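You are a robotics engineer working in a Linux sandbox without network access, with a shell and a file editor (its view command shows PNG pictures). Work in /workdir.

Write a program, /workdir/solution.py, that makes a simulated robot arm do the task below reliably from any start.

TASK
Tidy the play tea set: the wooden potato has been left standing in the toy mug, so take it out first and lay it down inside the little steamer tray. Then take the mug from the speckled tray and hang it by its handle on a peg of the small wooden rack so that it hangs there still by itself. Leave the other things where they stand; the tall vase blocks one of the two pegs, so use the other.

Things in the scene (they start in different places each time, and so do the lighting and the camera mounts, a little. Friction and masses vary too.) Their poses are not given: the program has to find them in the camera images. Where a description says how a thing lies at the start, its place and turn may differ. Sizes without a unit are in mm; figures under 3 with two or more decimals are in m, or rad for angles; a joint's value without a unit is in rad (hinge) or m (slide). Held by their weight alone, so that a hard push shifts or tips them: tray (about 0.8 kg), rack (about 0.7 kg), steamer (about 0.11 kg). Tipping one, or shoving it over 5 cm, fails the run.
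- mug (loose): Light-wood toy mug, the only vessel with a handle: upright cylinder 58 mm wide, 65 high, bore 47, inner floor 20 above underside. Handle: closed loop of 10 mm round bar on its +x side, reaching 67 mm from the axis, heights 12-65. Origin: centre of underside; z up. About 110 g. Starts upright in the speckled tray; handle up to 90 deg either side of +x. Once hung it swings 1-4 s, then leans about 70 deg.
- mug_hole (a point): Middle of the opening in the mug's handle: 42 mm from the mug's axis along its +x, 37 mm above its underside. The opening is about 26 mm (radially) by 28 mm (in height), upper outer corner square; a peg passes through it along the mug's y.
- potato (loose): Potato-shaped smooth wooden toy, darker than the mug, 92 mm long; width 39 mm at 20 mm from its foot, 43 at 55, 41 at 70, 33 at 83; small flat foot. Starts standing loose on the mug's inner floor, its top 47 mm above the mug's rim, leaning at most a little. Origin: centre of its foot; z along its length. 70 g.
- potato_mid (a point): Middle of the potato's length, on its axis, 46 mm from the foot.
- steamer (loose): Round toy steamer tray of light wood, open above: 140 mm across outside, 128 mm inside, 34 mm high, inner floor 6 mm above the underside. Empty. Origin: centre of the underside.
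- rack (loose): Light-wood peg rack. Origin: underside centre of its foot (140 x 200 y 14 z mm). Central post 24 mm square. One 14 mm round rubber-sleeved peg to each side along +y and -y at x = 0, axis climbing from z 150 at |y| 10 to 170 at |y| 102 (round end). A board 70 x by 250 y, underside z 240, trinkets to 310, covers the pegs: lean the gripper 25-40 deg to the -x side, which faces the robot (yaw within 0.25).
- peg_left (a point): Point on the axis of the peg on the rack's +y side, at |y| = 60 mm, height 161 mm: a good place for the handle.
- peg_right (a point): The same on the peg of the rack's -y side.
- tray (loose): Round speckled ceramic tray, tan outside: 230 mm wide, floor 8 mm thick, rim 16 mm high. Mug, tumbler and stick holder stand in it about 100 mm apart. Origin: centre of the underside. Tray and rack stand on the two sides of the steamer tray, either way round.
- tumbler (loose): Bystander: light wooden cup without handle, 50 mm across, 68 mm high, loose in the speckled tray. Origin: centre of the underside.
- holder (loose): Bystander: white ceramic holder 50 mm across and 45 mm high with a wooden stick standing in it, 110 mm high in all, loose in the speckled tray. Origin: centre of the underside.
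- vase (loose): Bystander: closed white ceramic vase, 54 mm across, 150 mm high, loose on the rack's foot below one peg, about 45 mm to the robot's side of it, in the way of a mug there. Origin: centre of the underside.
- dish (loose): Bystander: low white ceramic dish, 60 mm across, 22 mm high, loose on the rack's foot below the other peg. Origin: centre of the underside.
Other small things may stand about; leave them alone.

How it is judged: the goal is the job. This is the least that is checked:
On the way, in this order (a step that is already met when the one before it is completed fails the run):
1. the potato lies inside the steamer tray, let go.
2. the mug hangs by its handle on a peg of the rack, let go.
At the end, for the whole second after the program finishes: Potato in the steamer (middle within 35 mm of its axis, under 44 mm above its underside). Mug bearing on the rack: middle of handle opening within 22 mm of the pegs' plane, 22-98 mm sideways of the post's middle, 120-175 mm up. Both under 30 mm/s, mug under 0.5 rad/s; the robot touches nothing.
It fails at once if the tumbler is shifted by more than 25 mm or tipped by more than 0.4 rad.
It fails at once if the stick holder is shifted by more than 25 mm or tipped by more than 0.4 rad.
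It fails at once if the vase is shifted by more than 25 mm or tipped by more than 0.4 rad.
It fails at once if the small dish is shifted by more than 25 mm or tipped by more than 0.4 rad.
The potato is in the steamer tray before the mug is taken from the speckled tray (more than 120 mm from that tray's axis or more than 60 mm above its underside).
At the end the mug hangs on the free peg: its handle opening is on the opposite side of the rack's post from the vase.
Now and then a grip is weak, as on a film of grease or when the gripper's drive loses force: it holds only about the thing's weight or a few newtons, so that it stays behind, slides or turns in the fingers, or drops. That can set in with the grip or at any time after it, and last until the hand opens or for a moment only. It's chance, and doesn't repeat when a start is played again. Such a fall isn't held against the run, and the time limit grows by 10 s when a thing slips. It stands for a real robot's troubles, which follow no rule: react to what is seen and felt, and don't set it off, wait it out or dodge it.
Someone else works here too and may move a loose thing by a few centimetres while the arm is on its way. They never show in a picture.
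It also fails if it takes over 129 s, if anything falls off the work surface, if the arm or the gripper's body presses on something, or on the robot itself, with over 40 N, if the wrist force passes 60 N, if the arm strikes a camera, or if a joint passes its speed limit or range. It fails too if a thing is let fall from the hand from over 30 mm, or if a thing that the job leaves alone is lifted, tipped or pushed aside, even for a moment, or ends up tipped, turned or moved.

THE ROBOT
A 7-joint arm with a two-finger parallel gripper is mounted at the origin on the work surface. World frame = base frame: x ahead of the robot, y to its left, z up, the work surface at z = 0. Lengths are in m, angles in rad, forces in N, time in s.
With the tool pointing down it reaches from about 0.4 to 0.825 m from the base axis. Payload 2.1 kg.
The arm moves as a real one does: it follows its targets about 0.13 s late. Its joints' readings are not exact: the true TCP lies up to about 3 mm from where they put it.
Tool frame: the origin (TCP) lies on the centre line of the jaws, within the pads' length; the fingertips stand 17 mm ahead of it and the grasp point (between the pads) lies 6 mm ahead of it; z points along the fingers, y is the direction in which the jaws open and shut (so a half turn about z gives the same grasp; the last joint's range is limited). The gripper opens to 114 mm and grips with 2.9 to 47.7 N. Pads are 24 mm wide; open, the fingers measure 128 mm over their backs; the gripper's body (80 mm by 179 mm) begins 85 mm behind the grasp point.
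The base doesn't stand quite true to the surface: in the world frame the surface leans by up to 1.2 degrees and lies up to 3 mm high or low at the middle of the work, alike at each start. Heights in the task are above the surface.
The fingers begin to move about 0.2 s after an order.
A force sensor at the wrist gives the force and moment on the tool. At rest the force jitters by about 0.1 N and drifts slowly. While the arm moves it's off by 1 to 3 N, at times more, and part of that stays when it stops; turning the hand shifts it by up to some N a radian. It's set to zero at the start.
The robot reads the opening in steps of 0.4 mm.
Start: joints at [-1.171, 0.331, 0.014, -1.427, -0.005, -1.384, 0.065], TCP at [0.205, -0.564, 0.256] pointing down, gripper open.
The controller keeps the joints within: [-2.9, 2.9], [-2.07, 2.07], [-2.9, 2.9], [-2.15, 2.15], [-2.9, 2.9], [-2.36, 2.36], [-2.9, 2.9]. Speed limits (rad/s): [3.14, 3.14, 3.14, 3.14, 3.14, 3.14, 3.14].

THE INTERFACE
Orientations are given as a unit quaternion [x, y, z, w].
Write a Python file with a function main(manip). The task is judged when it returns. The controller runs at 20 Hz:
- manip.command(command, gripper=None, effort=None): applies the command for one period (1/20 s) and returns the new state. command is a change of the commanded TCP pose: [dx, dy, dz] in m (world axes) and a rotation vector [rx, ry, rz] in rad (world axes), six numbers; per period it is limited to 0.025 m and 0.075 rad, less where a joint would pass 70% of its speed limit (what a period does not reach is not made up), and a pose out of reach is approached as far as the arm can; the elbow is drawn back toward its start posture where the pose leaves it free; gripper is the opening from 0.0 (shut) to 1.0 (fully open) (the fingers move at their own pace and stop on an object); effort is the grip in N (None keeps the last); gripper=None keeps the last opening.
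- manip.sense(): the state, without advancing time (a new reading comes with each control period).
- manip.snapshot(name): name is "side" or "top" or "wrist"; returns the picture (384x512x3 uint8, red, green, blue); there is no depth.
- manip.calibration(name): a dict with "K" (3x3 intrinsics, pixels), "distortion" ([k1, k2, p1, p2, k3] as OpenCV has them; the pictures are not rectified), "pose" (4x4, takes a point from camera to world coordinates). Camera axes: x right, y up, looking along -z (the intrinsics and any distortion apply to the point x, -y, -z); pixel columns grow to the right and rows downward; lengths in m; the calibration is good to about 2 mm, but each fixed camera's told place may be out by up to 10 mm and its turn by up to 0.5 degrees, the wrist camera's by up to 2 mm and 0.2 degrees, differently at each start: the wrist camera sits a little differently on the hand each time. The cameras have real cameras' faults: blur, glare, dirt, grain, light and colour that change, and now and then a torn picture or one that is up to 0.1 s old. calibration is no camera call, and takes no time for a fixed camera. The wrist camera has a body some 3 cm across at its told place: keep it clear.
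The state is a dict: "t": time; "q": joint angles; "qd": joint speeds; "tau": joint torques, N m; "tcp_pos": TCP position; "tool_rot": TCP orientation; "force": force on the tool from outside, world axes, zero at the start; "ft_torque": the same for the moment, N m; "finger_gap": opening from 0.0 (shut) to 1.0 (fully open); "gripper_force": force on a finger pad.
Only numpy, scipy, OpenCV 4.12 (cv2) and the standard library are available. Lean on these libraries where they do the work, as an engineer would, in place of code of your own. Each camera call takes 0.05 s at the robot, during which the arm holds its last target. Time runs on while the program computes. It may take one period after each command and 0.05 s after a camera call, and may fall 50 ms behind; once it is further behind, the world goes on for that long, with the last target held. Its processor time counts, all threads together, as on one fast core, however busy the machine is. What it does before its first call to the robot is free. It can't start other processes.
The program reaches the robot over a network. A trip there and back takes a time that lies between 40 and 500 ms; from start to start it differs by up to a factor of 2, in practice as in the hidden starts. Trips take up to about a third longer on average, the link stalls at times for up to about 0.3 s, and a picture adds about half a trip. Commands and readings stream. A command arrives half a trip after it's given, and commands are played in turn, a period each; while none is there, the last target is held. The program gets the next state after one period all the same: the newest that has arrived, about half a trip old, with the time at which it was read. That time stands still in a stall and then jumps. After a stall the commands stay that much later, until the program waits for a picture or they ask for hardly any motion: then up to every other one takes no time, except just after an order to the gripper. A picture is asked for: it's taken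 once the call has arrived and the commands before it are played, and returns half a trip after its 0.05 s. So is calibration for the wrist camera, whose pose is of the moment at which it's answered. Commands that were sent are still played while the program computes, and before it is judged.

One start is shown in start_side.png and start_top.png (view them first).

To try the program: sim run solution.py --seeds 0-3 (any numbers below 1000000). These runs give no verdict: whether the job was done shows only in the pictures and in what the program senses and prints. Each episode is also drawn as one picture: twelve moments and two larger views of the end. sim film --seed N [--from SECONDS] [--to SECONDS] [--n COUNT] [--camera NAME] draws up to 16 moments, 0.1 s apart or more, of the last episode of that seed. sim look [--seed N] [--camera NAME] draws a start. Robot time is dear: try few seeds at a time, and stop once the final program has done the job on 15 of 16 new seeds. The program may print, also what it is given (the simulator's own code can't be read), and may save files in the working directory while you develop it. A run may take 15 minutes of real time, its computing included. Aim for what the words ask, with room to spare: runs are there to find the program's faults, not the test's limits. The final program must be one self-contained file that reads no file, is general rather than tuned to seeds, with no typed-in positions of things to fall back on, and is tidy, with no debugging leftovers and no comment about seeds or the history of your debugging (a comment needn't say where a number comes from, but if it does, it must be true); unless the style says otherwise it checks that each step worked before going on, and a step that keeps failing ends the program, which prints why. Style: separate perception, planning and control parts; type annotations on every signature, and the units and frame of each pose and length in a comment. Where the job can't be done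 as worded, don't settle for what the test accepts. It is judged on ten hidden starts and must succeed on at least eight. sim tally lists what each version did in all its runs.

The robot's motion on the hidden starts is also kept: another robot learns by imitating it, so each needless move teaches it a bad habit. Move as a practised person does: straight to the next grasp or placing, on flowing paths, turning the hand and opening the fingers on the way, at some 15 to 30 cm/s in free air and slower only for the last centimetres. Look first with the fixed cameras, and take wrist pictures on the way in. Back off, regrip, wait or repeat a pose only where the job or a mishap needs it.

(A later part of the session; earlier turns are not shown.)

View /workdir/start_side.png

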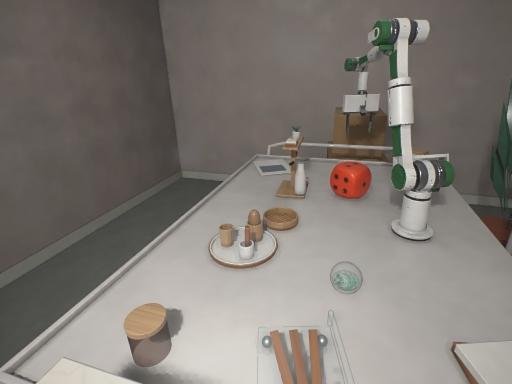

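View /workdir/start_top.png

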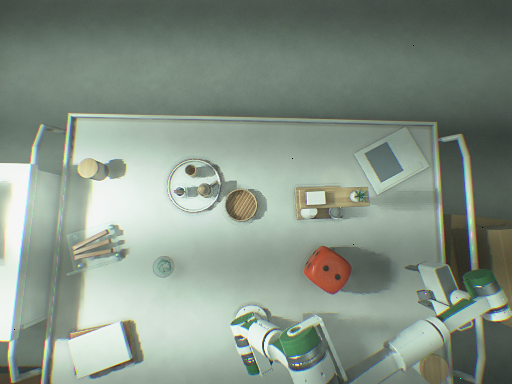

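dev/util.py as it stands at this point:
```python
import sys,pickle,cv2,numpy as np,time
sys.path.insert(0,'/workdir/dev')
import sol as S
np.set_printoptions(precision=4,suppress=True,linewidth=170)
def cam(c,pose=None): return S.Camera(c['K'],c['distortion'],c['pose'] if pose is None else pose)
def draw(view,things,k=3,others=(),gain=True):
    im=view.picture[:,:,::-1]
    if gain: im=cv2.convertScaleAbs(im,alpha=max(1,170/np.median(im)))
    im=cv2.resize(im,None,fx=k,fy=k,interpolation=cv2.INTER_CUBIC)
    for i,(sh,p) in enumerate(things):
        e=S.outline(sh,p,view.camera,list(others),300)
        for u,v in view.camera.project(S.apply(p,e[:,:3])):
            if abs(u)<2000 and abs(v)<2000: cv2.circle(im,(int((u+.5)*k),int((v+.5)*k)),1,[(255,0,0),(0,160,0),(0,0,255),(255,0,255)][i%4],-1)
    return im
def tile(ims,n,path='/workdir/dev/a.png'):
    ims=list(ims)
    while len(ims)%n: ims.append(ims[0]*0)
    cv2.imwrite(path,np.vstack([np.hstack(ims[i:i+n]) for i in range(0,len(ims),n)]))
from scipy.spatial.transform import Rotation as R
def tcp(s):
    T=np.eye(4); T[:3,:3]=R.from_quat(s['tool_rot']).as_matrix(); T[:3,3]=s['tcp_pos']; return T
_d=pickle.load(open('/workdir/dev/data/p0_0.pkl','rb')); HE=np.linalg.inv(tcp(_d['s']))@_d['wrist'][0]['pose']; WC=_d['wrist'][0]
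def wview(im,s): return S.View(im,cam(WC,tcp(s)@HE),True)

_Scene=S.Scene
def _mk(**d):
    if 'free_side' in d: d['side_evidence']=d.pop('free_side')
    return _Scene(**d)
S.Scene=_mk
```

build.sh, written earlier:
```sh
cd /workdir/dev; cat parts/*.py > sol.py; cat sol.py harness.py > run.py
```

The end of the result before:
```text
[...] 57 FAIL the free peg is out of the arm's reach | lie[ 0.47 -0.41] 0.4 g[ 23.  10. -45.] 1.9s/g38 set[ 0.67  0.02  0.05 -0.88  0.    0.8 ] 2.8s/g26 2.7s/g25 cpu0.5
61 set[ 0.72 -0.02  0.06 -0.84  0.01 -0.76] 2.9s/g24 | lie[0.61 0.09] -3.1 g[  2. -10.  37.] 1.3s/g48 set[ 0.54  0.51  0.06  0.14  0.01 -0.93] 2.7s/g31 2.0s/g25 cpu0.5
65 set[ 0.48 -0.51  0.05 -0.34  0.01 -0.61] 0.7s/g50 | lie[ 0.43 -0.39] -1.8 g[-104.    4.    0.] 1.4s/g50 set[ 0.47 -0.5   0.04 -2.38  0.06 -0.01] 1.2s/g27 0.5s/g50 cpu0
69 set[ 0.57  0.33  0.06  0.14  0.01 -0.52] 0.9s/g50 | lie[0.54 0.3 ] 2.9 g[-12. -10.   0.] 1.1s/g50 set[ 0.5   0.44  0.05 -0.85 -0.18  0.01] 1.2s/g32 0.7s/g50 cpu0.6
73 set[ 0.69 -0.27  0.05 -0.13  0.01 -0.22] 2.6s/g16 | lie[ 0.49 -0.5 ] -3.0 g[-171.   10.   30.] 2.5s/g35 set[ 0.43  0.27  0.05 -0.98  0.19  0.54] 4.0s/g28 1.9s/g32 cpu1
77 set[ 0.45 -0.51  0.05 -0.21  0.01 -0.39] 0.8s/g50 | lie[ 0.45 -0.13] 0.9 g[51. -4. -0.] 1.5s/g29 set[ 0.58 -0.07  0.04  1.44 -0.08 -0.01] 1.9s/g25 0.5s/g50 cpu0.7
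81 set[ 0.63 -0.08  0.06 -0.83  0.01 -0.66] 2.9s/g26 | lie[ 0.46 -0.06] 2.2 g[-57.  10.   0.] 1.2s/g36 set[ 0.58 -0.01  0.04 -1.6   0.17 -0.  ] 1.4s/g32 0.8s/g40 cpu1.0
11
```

```bash
cd /workdir; cat /tmp/o?.txt | grep FAIL | sed -E 's/set\[[^]]*\]/set/g' | cut -c1-150; cp dev/sol.py /tmp/new.py; cat dev/parts_v14/*.py > dev/sol.py; for k in 0 1 2 3; do python3 dev/t25.py $k > /tmp/p$k.txt 2>&1 & done; wait; cp /tmp/new.py dev/sol.py; echo OLD; cat /tmp/p?.txt | grep FAIL | sed -E 's/set\[[^]]*\]/set/g' | cut -c1-150
```

```text
38 set 1.7s/g30 | lie[ 0.63 -0.08] -0.2 FAIL no room to grasp the mug cpu0.5
50 set 1.4s/g50 | lie[ 0.57 -0.02] 1.2 FAIL no room to grasp the mug cpu0.6
62 set 0.9s/g50 | lie[0.55 0.13] -0.1 FAIL no room to grasp the mug cpu0.6
19 set 3.2s/g16 | lie[ 0.46 -0.04] -2.6 FAIL no room to grasp the mug cpu1.1
31 set 1.0s/g42 | lie[ 0.56 -0.4 ] -0.4 FAIL no room to grasp the mug cpu0.5
39 set 1.0s/g49 | lie[ 0.38 -0.02] -1.3 FAIL no room to grasp the mug cpu0.4
63 set 1.0s/g36 | lie[ 0.43 -0.34] -1.5 FAIL no room to grasp the mug cpu0.6
67 set 1.9s/g25 | lie[ 0.53 -0.1 ] 2.7 FAIL no room to grasp the mug cpu0.7
79 FAIL no room to put the mug down | lie[ 0.36 -0.4 ] 0.3 g[16. 16.  0.] 1.8s/g17 set 3.2s/g10 1.1s/g37 cpu2.1
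9 set 0.7s/g50 | lie[ 0.53 -0.03] -1.6 FAIL no room to grasp the mug cpu0.7
57 FAIL the free peg is out of the arm's reach | lie[ 0.47 -0.41] 0.4 g[ 23.  10. -45.] 1.9s/g38 set 2.8s/g26 2.7s/g25 cpu0.5
OLD
42 set 1.1s/g50 | lie[0.45 0.27] -2.7 FAIL no room to grasp the mug cpu0.6
70 set 3.0s/g17 | lie[0.56 0.16] -0.4 FAIL no room to grasp the mug cpu0.7
7 set 2.9s/g23 | lie[ 0.36 -0.07] 1.5 FAIL no room to grasp the mug cpu0.7
19 set 2.8s/g15 | lie[ 0.46 -0.04] -2.6 FAIL no room to grasp the mug cpu1.5
31 set 1.0s/g50 | lie[ 0.55 -0.4 ] -0.4 FAIL no room to grasp the mug cpu0.5
63 set 1.0s/g50 | lie[ 0.42 -0.33] -1.5 FAIL no room to grasp the mug cpu0.6
67 set 1.6s/g29 | lie[ 0.46 -0.1 ] 2.7 FAIL no room to grasp the mug cpu0.6
20 set 1.8s/g31 | lie[ 0.4  -0.01] 2.8 FAIL no room to grasp the mug cpu0.5
32 set 1.8s/g29 | lie[ 0.4  -0.14] 1.7 FAIL no room to grasp the mug cpu0.8
40 set 2.8s/g16 | lie[ 0.36 -0.34] -3.0 FAIL no room to grasp the mug cpu1.3
64 set 1.7s/g28 | lie[ 0.53 -0.01] -1.4 FAIL no room to grasp the mug cpu0.5
76 set 0.8s/g50 | lie[0.58 0.12] 1.6 FAIL no room to grasp the mug cpu0.5
9 set 0.7s/g50 | lie[ 0.53 -0.03] -1.6 FAIL no room to grasp the mug cpu0.5
33 set 0.7s/g50 | lie[ 0.43 -0.44] -1.1 FAIL no room to grasp the mug cpu0.5
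57 FAIL the free peg is out of the arm's reach | lie[ 0.46 -0.41] 0.4 g[ 23.  10. -45.] 1.9s/g32 set 2.9s/g27 2.4s/g26 cpu0.6
81 set 2.8s/g24 | lie[ 0.42 -0.06] 2.2 FAIL no room to grasp the mug cpu0.5
```

```bash
cd /workdir; sh dev/build.sh; cp dev/sol.py solution.py; python3 -m pyflakes solution.py 2>&1 | head -3; sim run solution.py --seeds 200-203
```

```text
seed 200: ran (33.32 s, 1.82 s of it while the program computed)
  peaks (forces smoothed over 0.04 s; joint_speed as a share of its limit): {'wrist_N': 5.41, 'joint_speed': 0.48}
  printed:
    The potato lies in the steamer and the mug hangs still on the free peg.
seed 201: ran (37.0 s, 2.24 s of it while the program computed)
  peaks (forces smoothed over 0.04 s; joint_speed as a share of its limit): {'wrist_N': 4.34, 'joint_speed': 0.54}
  printed:
    The potato lies in the steamer and the mug hangs still on the free peg.
seed 202: ran (23.3 s, 2.13 s of it while the program computed)
  peaks (forces smoothed over 0.04 s; joint_speed as a share of its limit): {'wrist_N': 1.49, 'joint_speed': 0.58}
  printed:
    Stopped: the free peg is out of the arm's reach.
seed 203: ran (35.74 s, 1.83 s of it while the program computed)
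  peaks (forces smoothed over 0.04 s; joint_speed as a share of its limit): {'wrist_N': 2.55, 'joint_speed': 0.52}; upsets: ['steamer was moved 23 mm at 10.3 s']
  printed:
    The potato lies in the steamer and the mug hangs still on the free peg.
seed 200 drawn, picture: /workdir/pics/film_39_200.png
seed 201 drawn, picture: /workdir/pics/film_39_201.png
seed 202 drawn, picture: /workdir/pics/film_39_202.png
seed 203 drawn, picture: /workdir/pics/film_39_203.png
4 run
```

```bash
cd /workdir; cat dev/sol.py > dev/probe_s.py; cat >> dev/probe_s.py <<'E'

def main(manip):
    import pickle
    j=Job(Robot(manip)); sc=j.scene
    print({n:(getattr(sc,n)[:2,3].round(3).tolist(),round(heading(getattr(sc,n)),2)) for n in ('rack','mug','tray','steamer')},sc.side_evidence,len(sc.clutter),[(p[:2,3].round(2),s.bounds[1].round(2)) for s,p in sc.clutter])
    pickle.dump((dict(vars(sc),clutter=[]),j.overview.picture,j.robot.calibration),open('/workdir/dev/data/s202.pkl','wb'))
E
sim run dev/probe_s.py --seeds 202
```

View /workdir/pics/film_39_202.png

```text
seed 202: ran (6.95 s, 2.28 s of it while the program computed)
  peaks (forces smoothed over 0.04 s; joint_speed as a share of its limit): {'wrist_N': 0.01, 'joint_speed': 0.0}
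  printed:
    {'rack': ([0.505, 0.096], 0.09), 'mug': ([0.42, -0.288], -0.46), 'tray': ([0.468, -0.333], 0.0), 'steamer': ([0.437, -0.124], 0.0)} -0.48406774758123877 0 []
1 run
```

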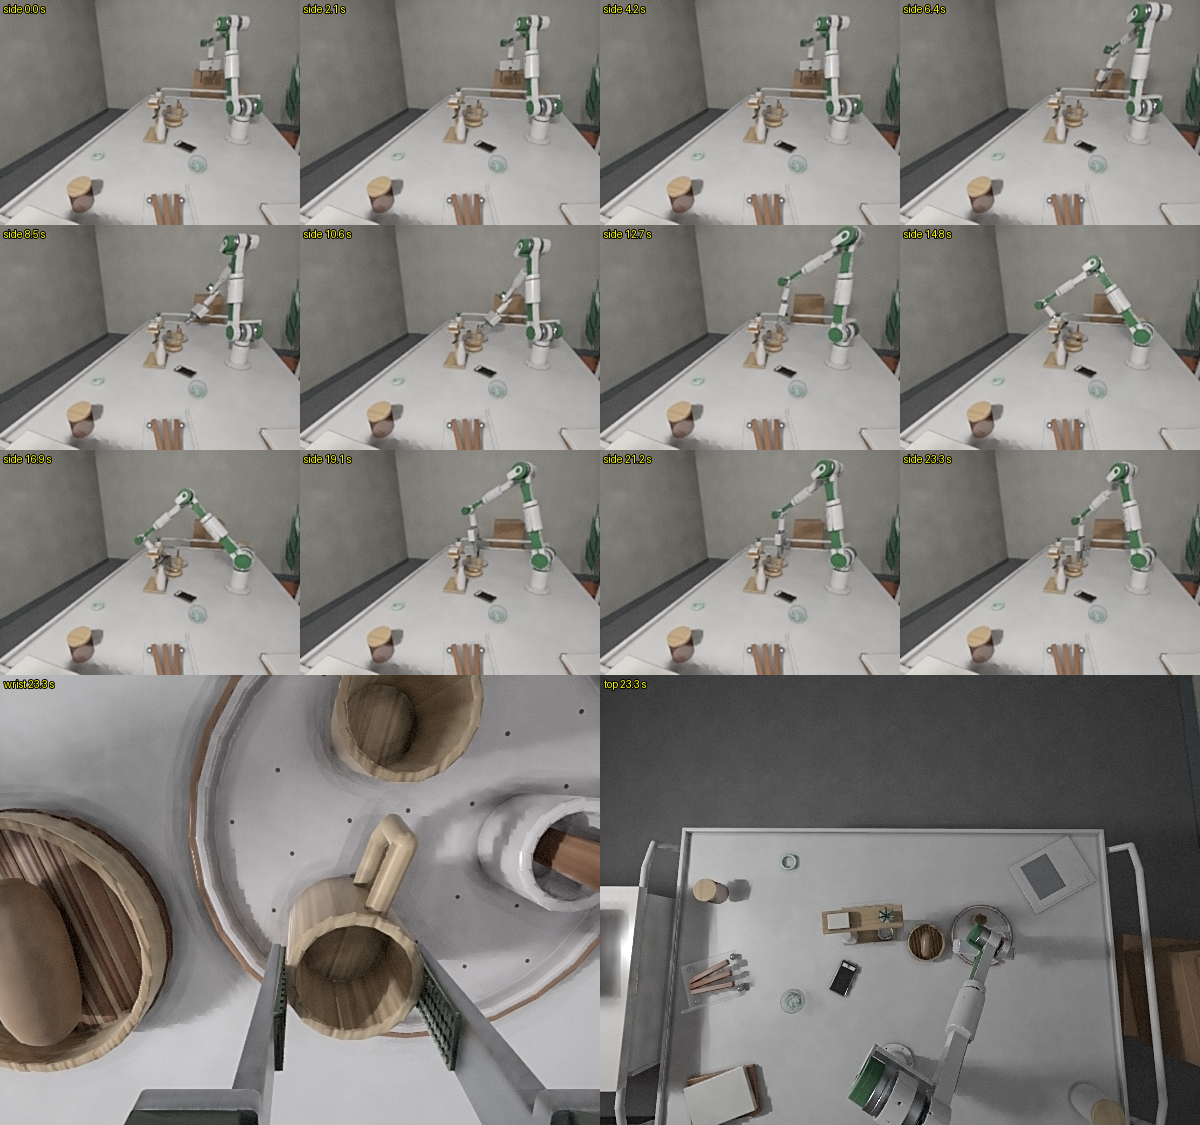

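```bash
cd /workdir; cat > dev/t43.py <<'E'
from util import *
from sol import *
from scipy.optimize import differential_evolution as de
d=pickle.load(open('dev/data/s202.pkl','rb'))[0]
cases=[(0.500,0.096,0.09),(0.53,0.17,0.2),(0.46,0.24,0.0),(0.46,0.24,0.22),(0.48,0.18,-0.2),(0.50,-0.10,0.0),(0.46,-0.24,-0.2),(0.48,-0.18,0.2)]
def heldof(sk,gx,gz,gl=0):
    fl=turn(sk*Z); return inverse(putting(fl@attitude(0,gl),GRASP_POINT,apply(fl,np.array([gx,0,gz]))))
for x,y,hd in cases[int(sys.argv[1])::4]:
    d=dict(d,rack=standing(x,y,yaw=hd),side_evidence=-np.sign(y),steamer=standing(.44,y-np.sign(y)*.22),tray=standing(.5,-.6),tumbler=standing(.5,-.6),holder=standing(.5,-.6),potato=standing(.5,-.6)); sc=S.Scene(**d); side=sc.free_side
    peg=apply(sc.rack,np.array([peg_point(side,r) for r in np.linspace(.02,.102,30)])); pd=unit(peg[-1]-peg[0])
    for skd,gx,gz in ((18,-5,49),(-18,-5,49),(18,-8,56),(-18,-8,56),(0,-5,49),(54,-3,52),(-54,-3,52)):
        held=heldof(side*np.radians(-skd),gx/1000,gz/1000)
        rm=Room([(RACK_BULK,sc.rack),*ornaments(sc.rack,side)],.058,(MUG,held)); pts=spaced_out(rm.points,.01)
        def ev(P,det=False):
            P=P.T; g=[]; r=[]; pc=[]
            for reach in (.133,.098,.066):
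                H=poses_of(np.column_stack([np.zeros((len(P),3)),hd+side*P[:,0],side*P[:,1],-P[:,2]])); H[:,:3,3]=apply(sc.rack,peg_point(side,reach))-H[:,:3,:3]@apply(held,MUG_HOLE+.001*X)
                g+=[rm.gaps(H,pts)]; r+=[reach_margin(H)]
            M=inverse(H@held); pc=MUG.distance(peg@M[:,:3,:3].transpose(0,2,1)+M[:,None,:3,3]).min(1)-.007
            g=np.min(g,0); r=np.min(r,0)
            if det: return g[0],r[0],pc[0],np.degrees(np.arcsin(M[0,:3,:3]@pd))[[0,2]].round()
            return -np.minimum(g,(pc-.003)*6)+0.5*np.maximum(0.005-r,0)
        res=de(ev,[(-1.4,1.4),(-.8,.9),(0,.8)],vectorized=True,updating='deferred',popsize=20,maxiter=25,seed=1,polish=False)
        g,r,pc,a=ev(res.x[:,None],True)
        print((x,y,hd),f'sk{np.degrees(np.arcsin(held[1,0]))*side:4.0f} {gx} {gz}',np.degrees(res.x).round(),f'gap{g*1000:.0f} reach{r:.3f} peg{pc*1000:.1f}',a,flush=True)
E
for k in 0 1 2 3; do python3 dev/t43.py $k > /tmp/o$k.txt 2>&1 & done; wait; cat /tmp/o?.txt
```

```text
(0.5, 0.096, 0.09) sk -18 -5 49 [-22. -18.  31.] gap5 reach0.005 peg3.9 [10. 37.]
(0.5, 0.096, 0.09) sk  18 -5 49 [ -2. -27.  23.] gap8 reach0.006 peg4.3 [-2. 36.]
(0.5, 0.096, 0.09) sk -18 -8 56 [-1. -0. 16.] gap8 reach0.008 peg4.7 [20. 12.]
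(0.5, 0.096, 0.09) sk  18 -8 56 [  0. -23.  21.] gap12 reach0.006 peg5.0 [-3. 32.]
(0.5, 0.096, 0.09) sk   0 -5 49 [ -8. -23.  25.] gap8 reach0.005 peg4.3 [ 7. 35.]
(0.5, 0.096, 0.09) sk -54 -3 52 [-56.  -1.  34.] gap-0 reach0.072 peg3.5 [ 6. 39.]
(0.5, 0.096, 0.09) sk  54 -3 52 [ 11. -40.  19.] gap-2 reach0.005 peg2.7 [-14.  41.]
(0.48, 0.18, -0.2) sk -18 -5 49 [-0.  1. 12.] gap-2 reach0.008 peg4.9 [20. 11.]
(0.48, 0.18, -0.2) sk  18 -5 49 [-0. 22. 15.] gap-2 reach0.005 peg4.6 [-21. -10.]
(0.48, 0.18, -0.2) sk -18 -8 56 [-41. -19.  22.] gap-1 reach0.006 peg3.1 [-13.  40.]
(0.48, 0.18, -0.2) sk  18 -8 56 [-1. 23. 15.] gap3 reach0.006 peg4.5 [-21. -10.]
(0.48, 0.18, -0.2) sk   0 -5 49 [-0.  2. 11.] gap-1 reach0.006 peg6.7 [ 2. 10.]
(0.48, 0.18, -0.2) sk -54 -3 52 [-76.  -2.  31.] gap-3 reach0.005 peg2.6 [-13.  42.]
(0.48, 0.18, -0.2) sk  54 -3 52 [41. 24. 45.] gap-9 reach0.026 peg2.5 [-23. -32.]
(0.53, 0.17, 0.2) sk -18 -5 49 [-17. -15.  33.] gap11 reach0.005 peg4.9 [15. 31.]
(0.53, 0.17, 0.2) sk  18 -5 49 [ -4. -19.  29.] gap15 reach0.005 peg5.5 [-5. 29.]
(0.53, 0.17, 0.2) sk -18 -8 56 [-18. -13.  32.] gap12 reach0.005 peg5.2 [13. 30.]
(0.53, 0.17, 0.2) sk  18 -8 56 [  2. -18.  25.] gap19 reach0.005 peg6.1 [-2. 25.]
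(0.53, 0.17, 0.2) sk   0 -5 49 [ -4. -18.  28.] gap16 reach0.005 peg5.6 [10. 28.]
(0.53, 0.17, 0.2) sk -54 -3 52 [-49.  -1.  34.] gap-0 reach0.099 peg4.0 [13. 36.]
(0.53, 0.17, 0.2) sk  54 -3 52 [ 13. -39.  24.] gap5 reach0.005 peg3.8 [-12.  37.]
(0.5, -0.1, 0.0) sk -18 -5 49 [-0. 26. 19.] gap3 reach0.005 peg6.0 [ 13. -12.]
(0.5, -0.1, 0.0) sk  18 -5 49 [ 2. 34. 21.] gap4 reach0.005 peg3.9 [-22. -20.]
(0.5, -0.1, 0.0) sk -18 -8 56 [ 0.  1. 15.] gap8 reach0.015 peg4.5 [21. 12.]
(0.5, -0.1, 0.0) sk  18 -8 56 [-0. 25. 19.] gap8 reach0.005 peg4.4 [-21. -11.]
(0.5, -0.1, 0.0) sk  -0 -5 49 [-0. 28. 19.] gap5 reach0.005 peg6.6 [ -5. -14.]
(0.5, -0.1, 0.0) sk -54 -3 52 [-67.   0.  32.] gap-1 reach0.005 peg2.9 [-4. 42.]
(0.5, -0.1, 0.0) sk  54 -3 52 [37. 27. 43.] gap-9 reach0.013 peg1.1 [-27. -31.]
(0.46, 0.24, 0.0) sk -18 -5 49 [-1. -1. 13.] gap-0 reach0.007 peg4.9 [20. 12.]
(0.46, 0.24, 0.0) sk  18 -5 49 [-0.  1. 13.] gap-1 reach0.007 peg5.9 [-15.  10.]
(0.46, 0.24, 0.0) sk -18 -8 56 [ 0.  1. 13.] gap5 reach0.010 peg4.8 [20. 10.]
(0.46, 0.24, 0.0) sk  18 -8 56 [-0.  2. 13.] gap4 reach0.007 peg5.9 [-16.   9.]
(0.46, 0.24, 0.0) sk   0 -5 49 [-0. -0. 12.] gap1 reach0.009 peg6.7 [ 2. 11.]
(0.46, 0.24, 0.0) sk -54 -3 52 [-71.  -1.  32.] gap-2 reach0.007 peg2.8 [-8. 42.]
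(0.46, 0.24, 0.0) sk  54 -3 52 [38. 25. 43.] gap-9 reach0.006 peg1.6 [-26. -31.]
(0.46, -0.24, -0.2) sk -18 -5 49 [-0. 22. 21.] gap6 reach0.005 peg6.1 [14. -9.]
(0.46, -0.24, -0.2) sk  18 -5 49 [11. 35. 30.] gap7 reach0.006 peg5.3 [-17. -24.]
(0.46, -0.24, -0.2) sk -18 -8 56 [-1. 24. 20.] gap11 reach0.006 peg6.2 [ 13. -10.]
(0.46, -0.24, -0.2) sk  18 -8 56 [11. 35. 29.] gap12 reach0.006 peg5.1 [-17. -24.]
(0.46, -0.24, -0.2) sk  -0 -5 49 [-0. 26. 21.] gap8 reach0.005 peg6.6 [ -5. -12.]
(0.46, -0.24, -0.2) sk -54 -3 52 [-71.  -0.  31.] gap-1 reach0.006 peg2.8 [-8. 42.]
(0.46, -0.24, -0.2) sk  54 -3 52 [36. 21. 43.] gap-8 reach0.011 peg2.0 [-26. -27.]
(0.46, 0.24, 0.22) sk -18 -5 49 [-44. -10.  34.] gap1 reach0.006 peg3.2 [-9. 40.]
(0.46, 0.24, 0.22) sk  18 -5 49 [-1. -1. 15.] gap2 reach0.013 peg5.8 [-15.  12.]
(0.46, 0.24, 0.22) sk -18 -8 56 [-0. -1. 15.] gap8 reach0.016 peg4.6 [21. 12.]
(0.46, 0.24, 0.22) sk  18 -8 56 [-0. -1. 15.] gap8 reach0.013 peg5.9 [-14.  12.]
(0.46, 0.24, 0.22) sk   0 -5 49 [-0. -1. 13.] gap2 reach0.040 peg6.6 [ 3. 12.]
(0.46, 0.24, 0.22) sk -54 -3 52 [-58.  -0.  34.] gap-0 reach0.010 peg3.4 [ 5. 39.]
(0.46, 0.24, 0.22) sk  54 -3 52 [  9. -39.  14.] gap-12 reach0.006 peg1.2 [-18.  45.]
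(0.48, -0.18, 0.2) sk -18 -5 49 [-13.  51.  22.] gap15 reach0.006 peg5.6 [-10. -28.]
(0.48, -0.18, 0.2) sk  18 -5 49 [12. 31. 34.] gap14 reach0.008 peg5.4 [-17. -21.]
(0.48, -0.18, 0.2) sk -18 -8 56 [-12.  48.  22.] gap18 reach0.005 peg6.0 [ -7. -26.]
(0.48, -0.18, 0.2) sk  18 -8 56 [15. 29. 37.] gap18 reach0.008 peg5.9 [-14. -21.]
(0.48, -0.18, 0.2) sk  -0 -5 49 [11. 27. 33.] gap14 reach0.005 peg6.6 [  2. -17.]
(0.48, -0.18, 0.2) sk -54 -3 52 [-17.  51.  22.] gap7 reach0.007 peg4.1 [ 19. -26.]
(0.48, -0.18, 0.2) sk  54 -3 52 [36. 14. 46.] gap-5 reach0.015 peg3.0 [-24. -23.]
```

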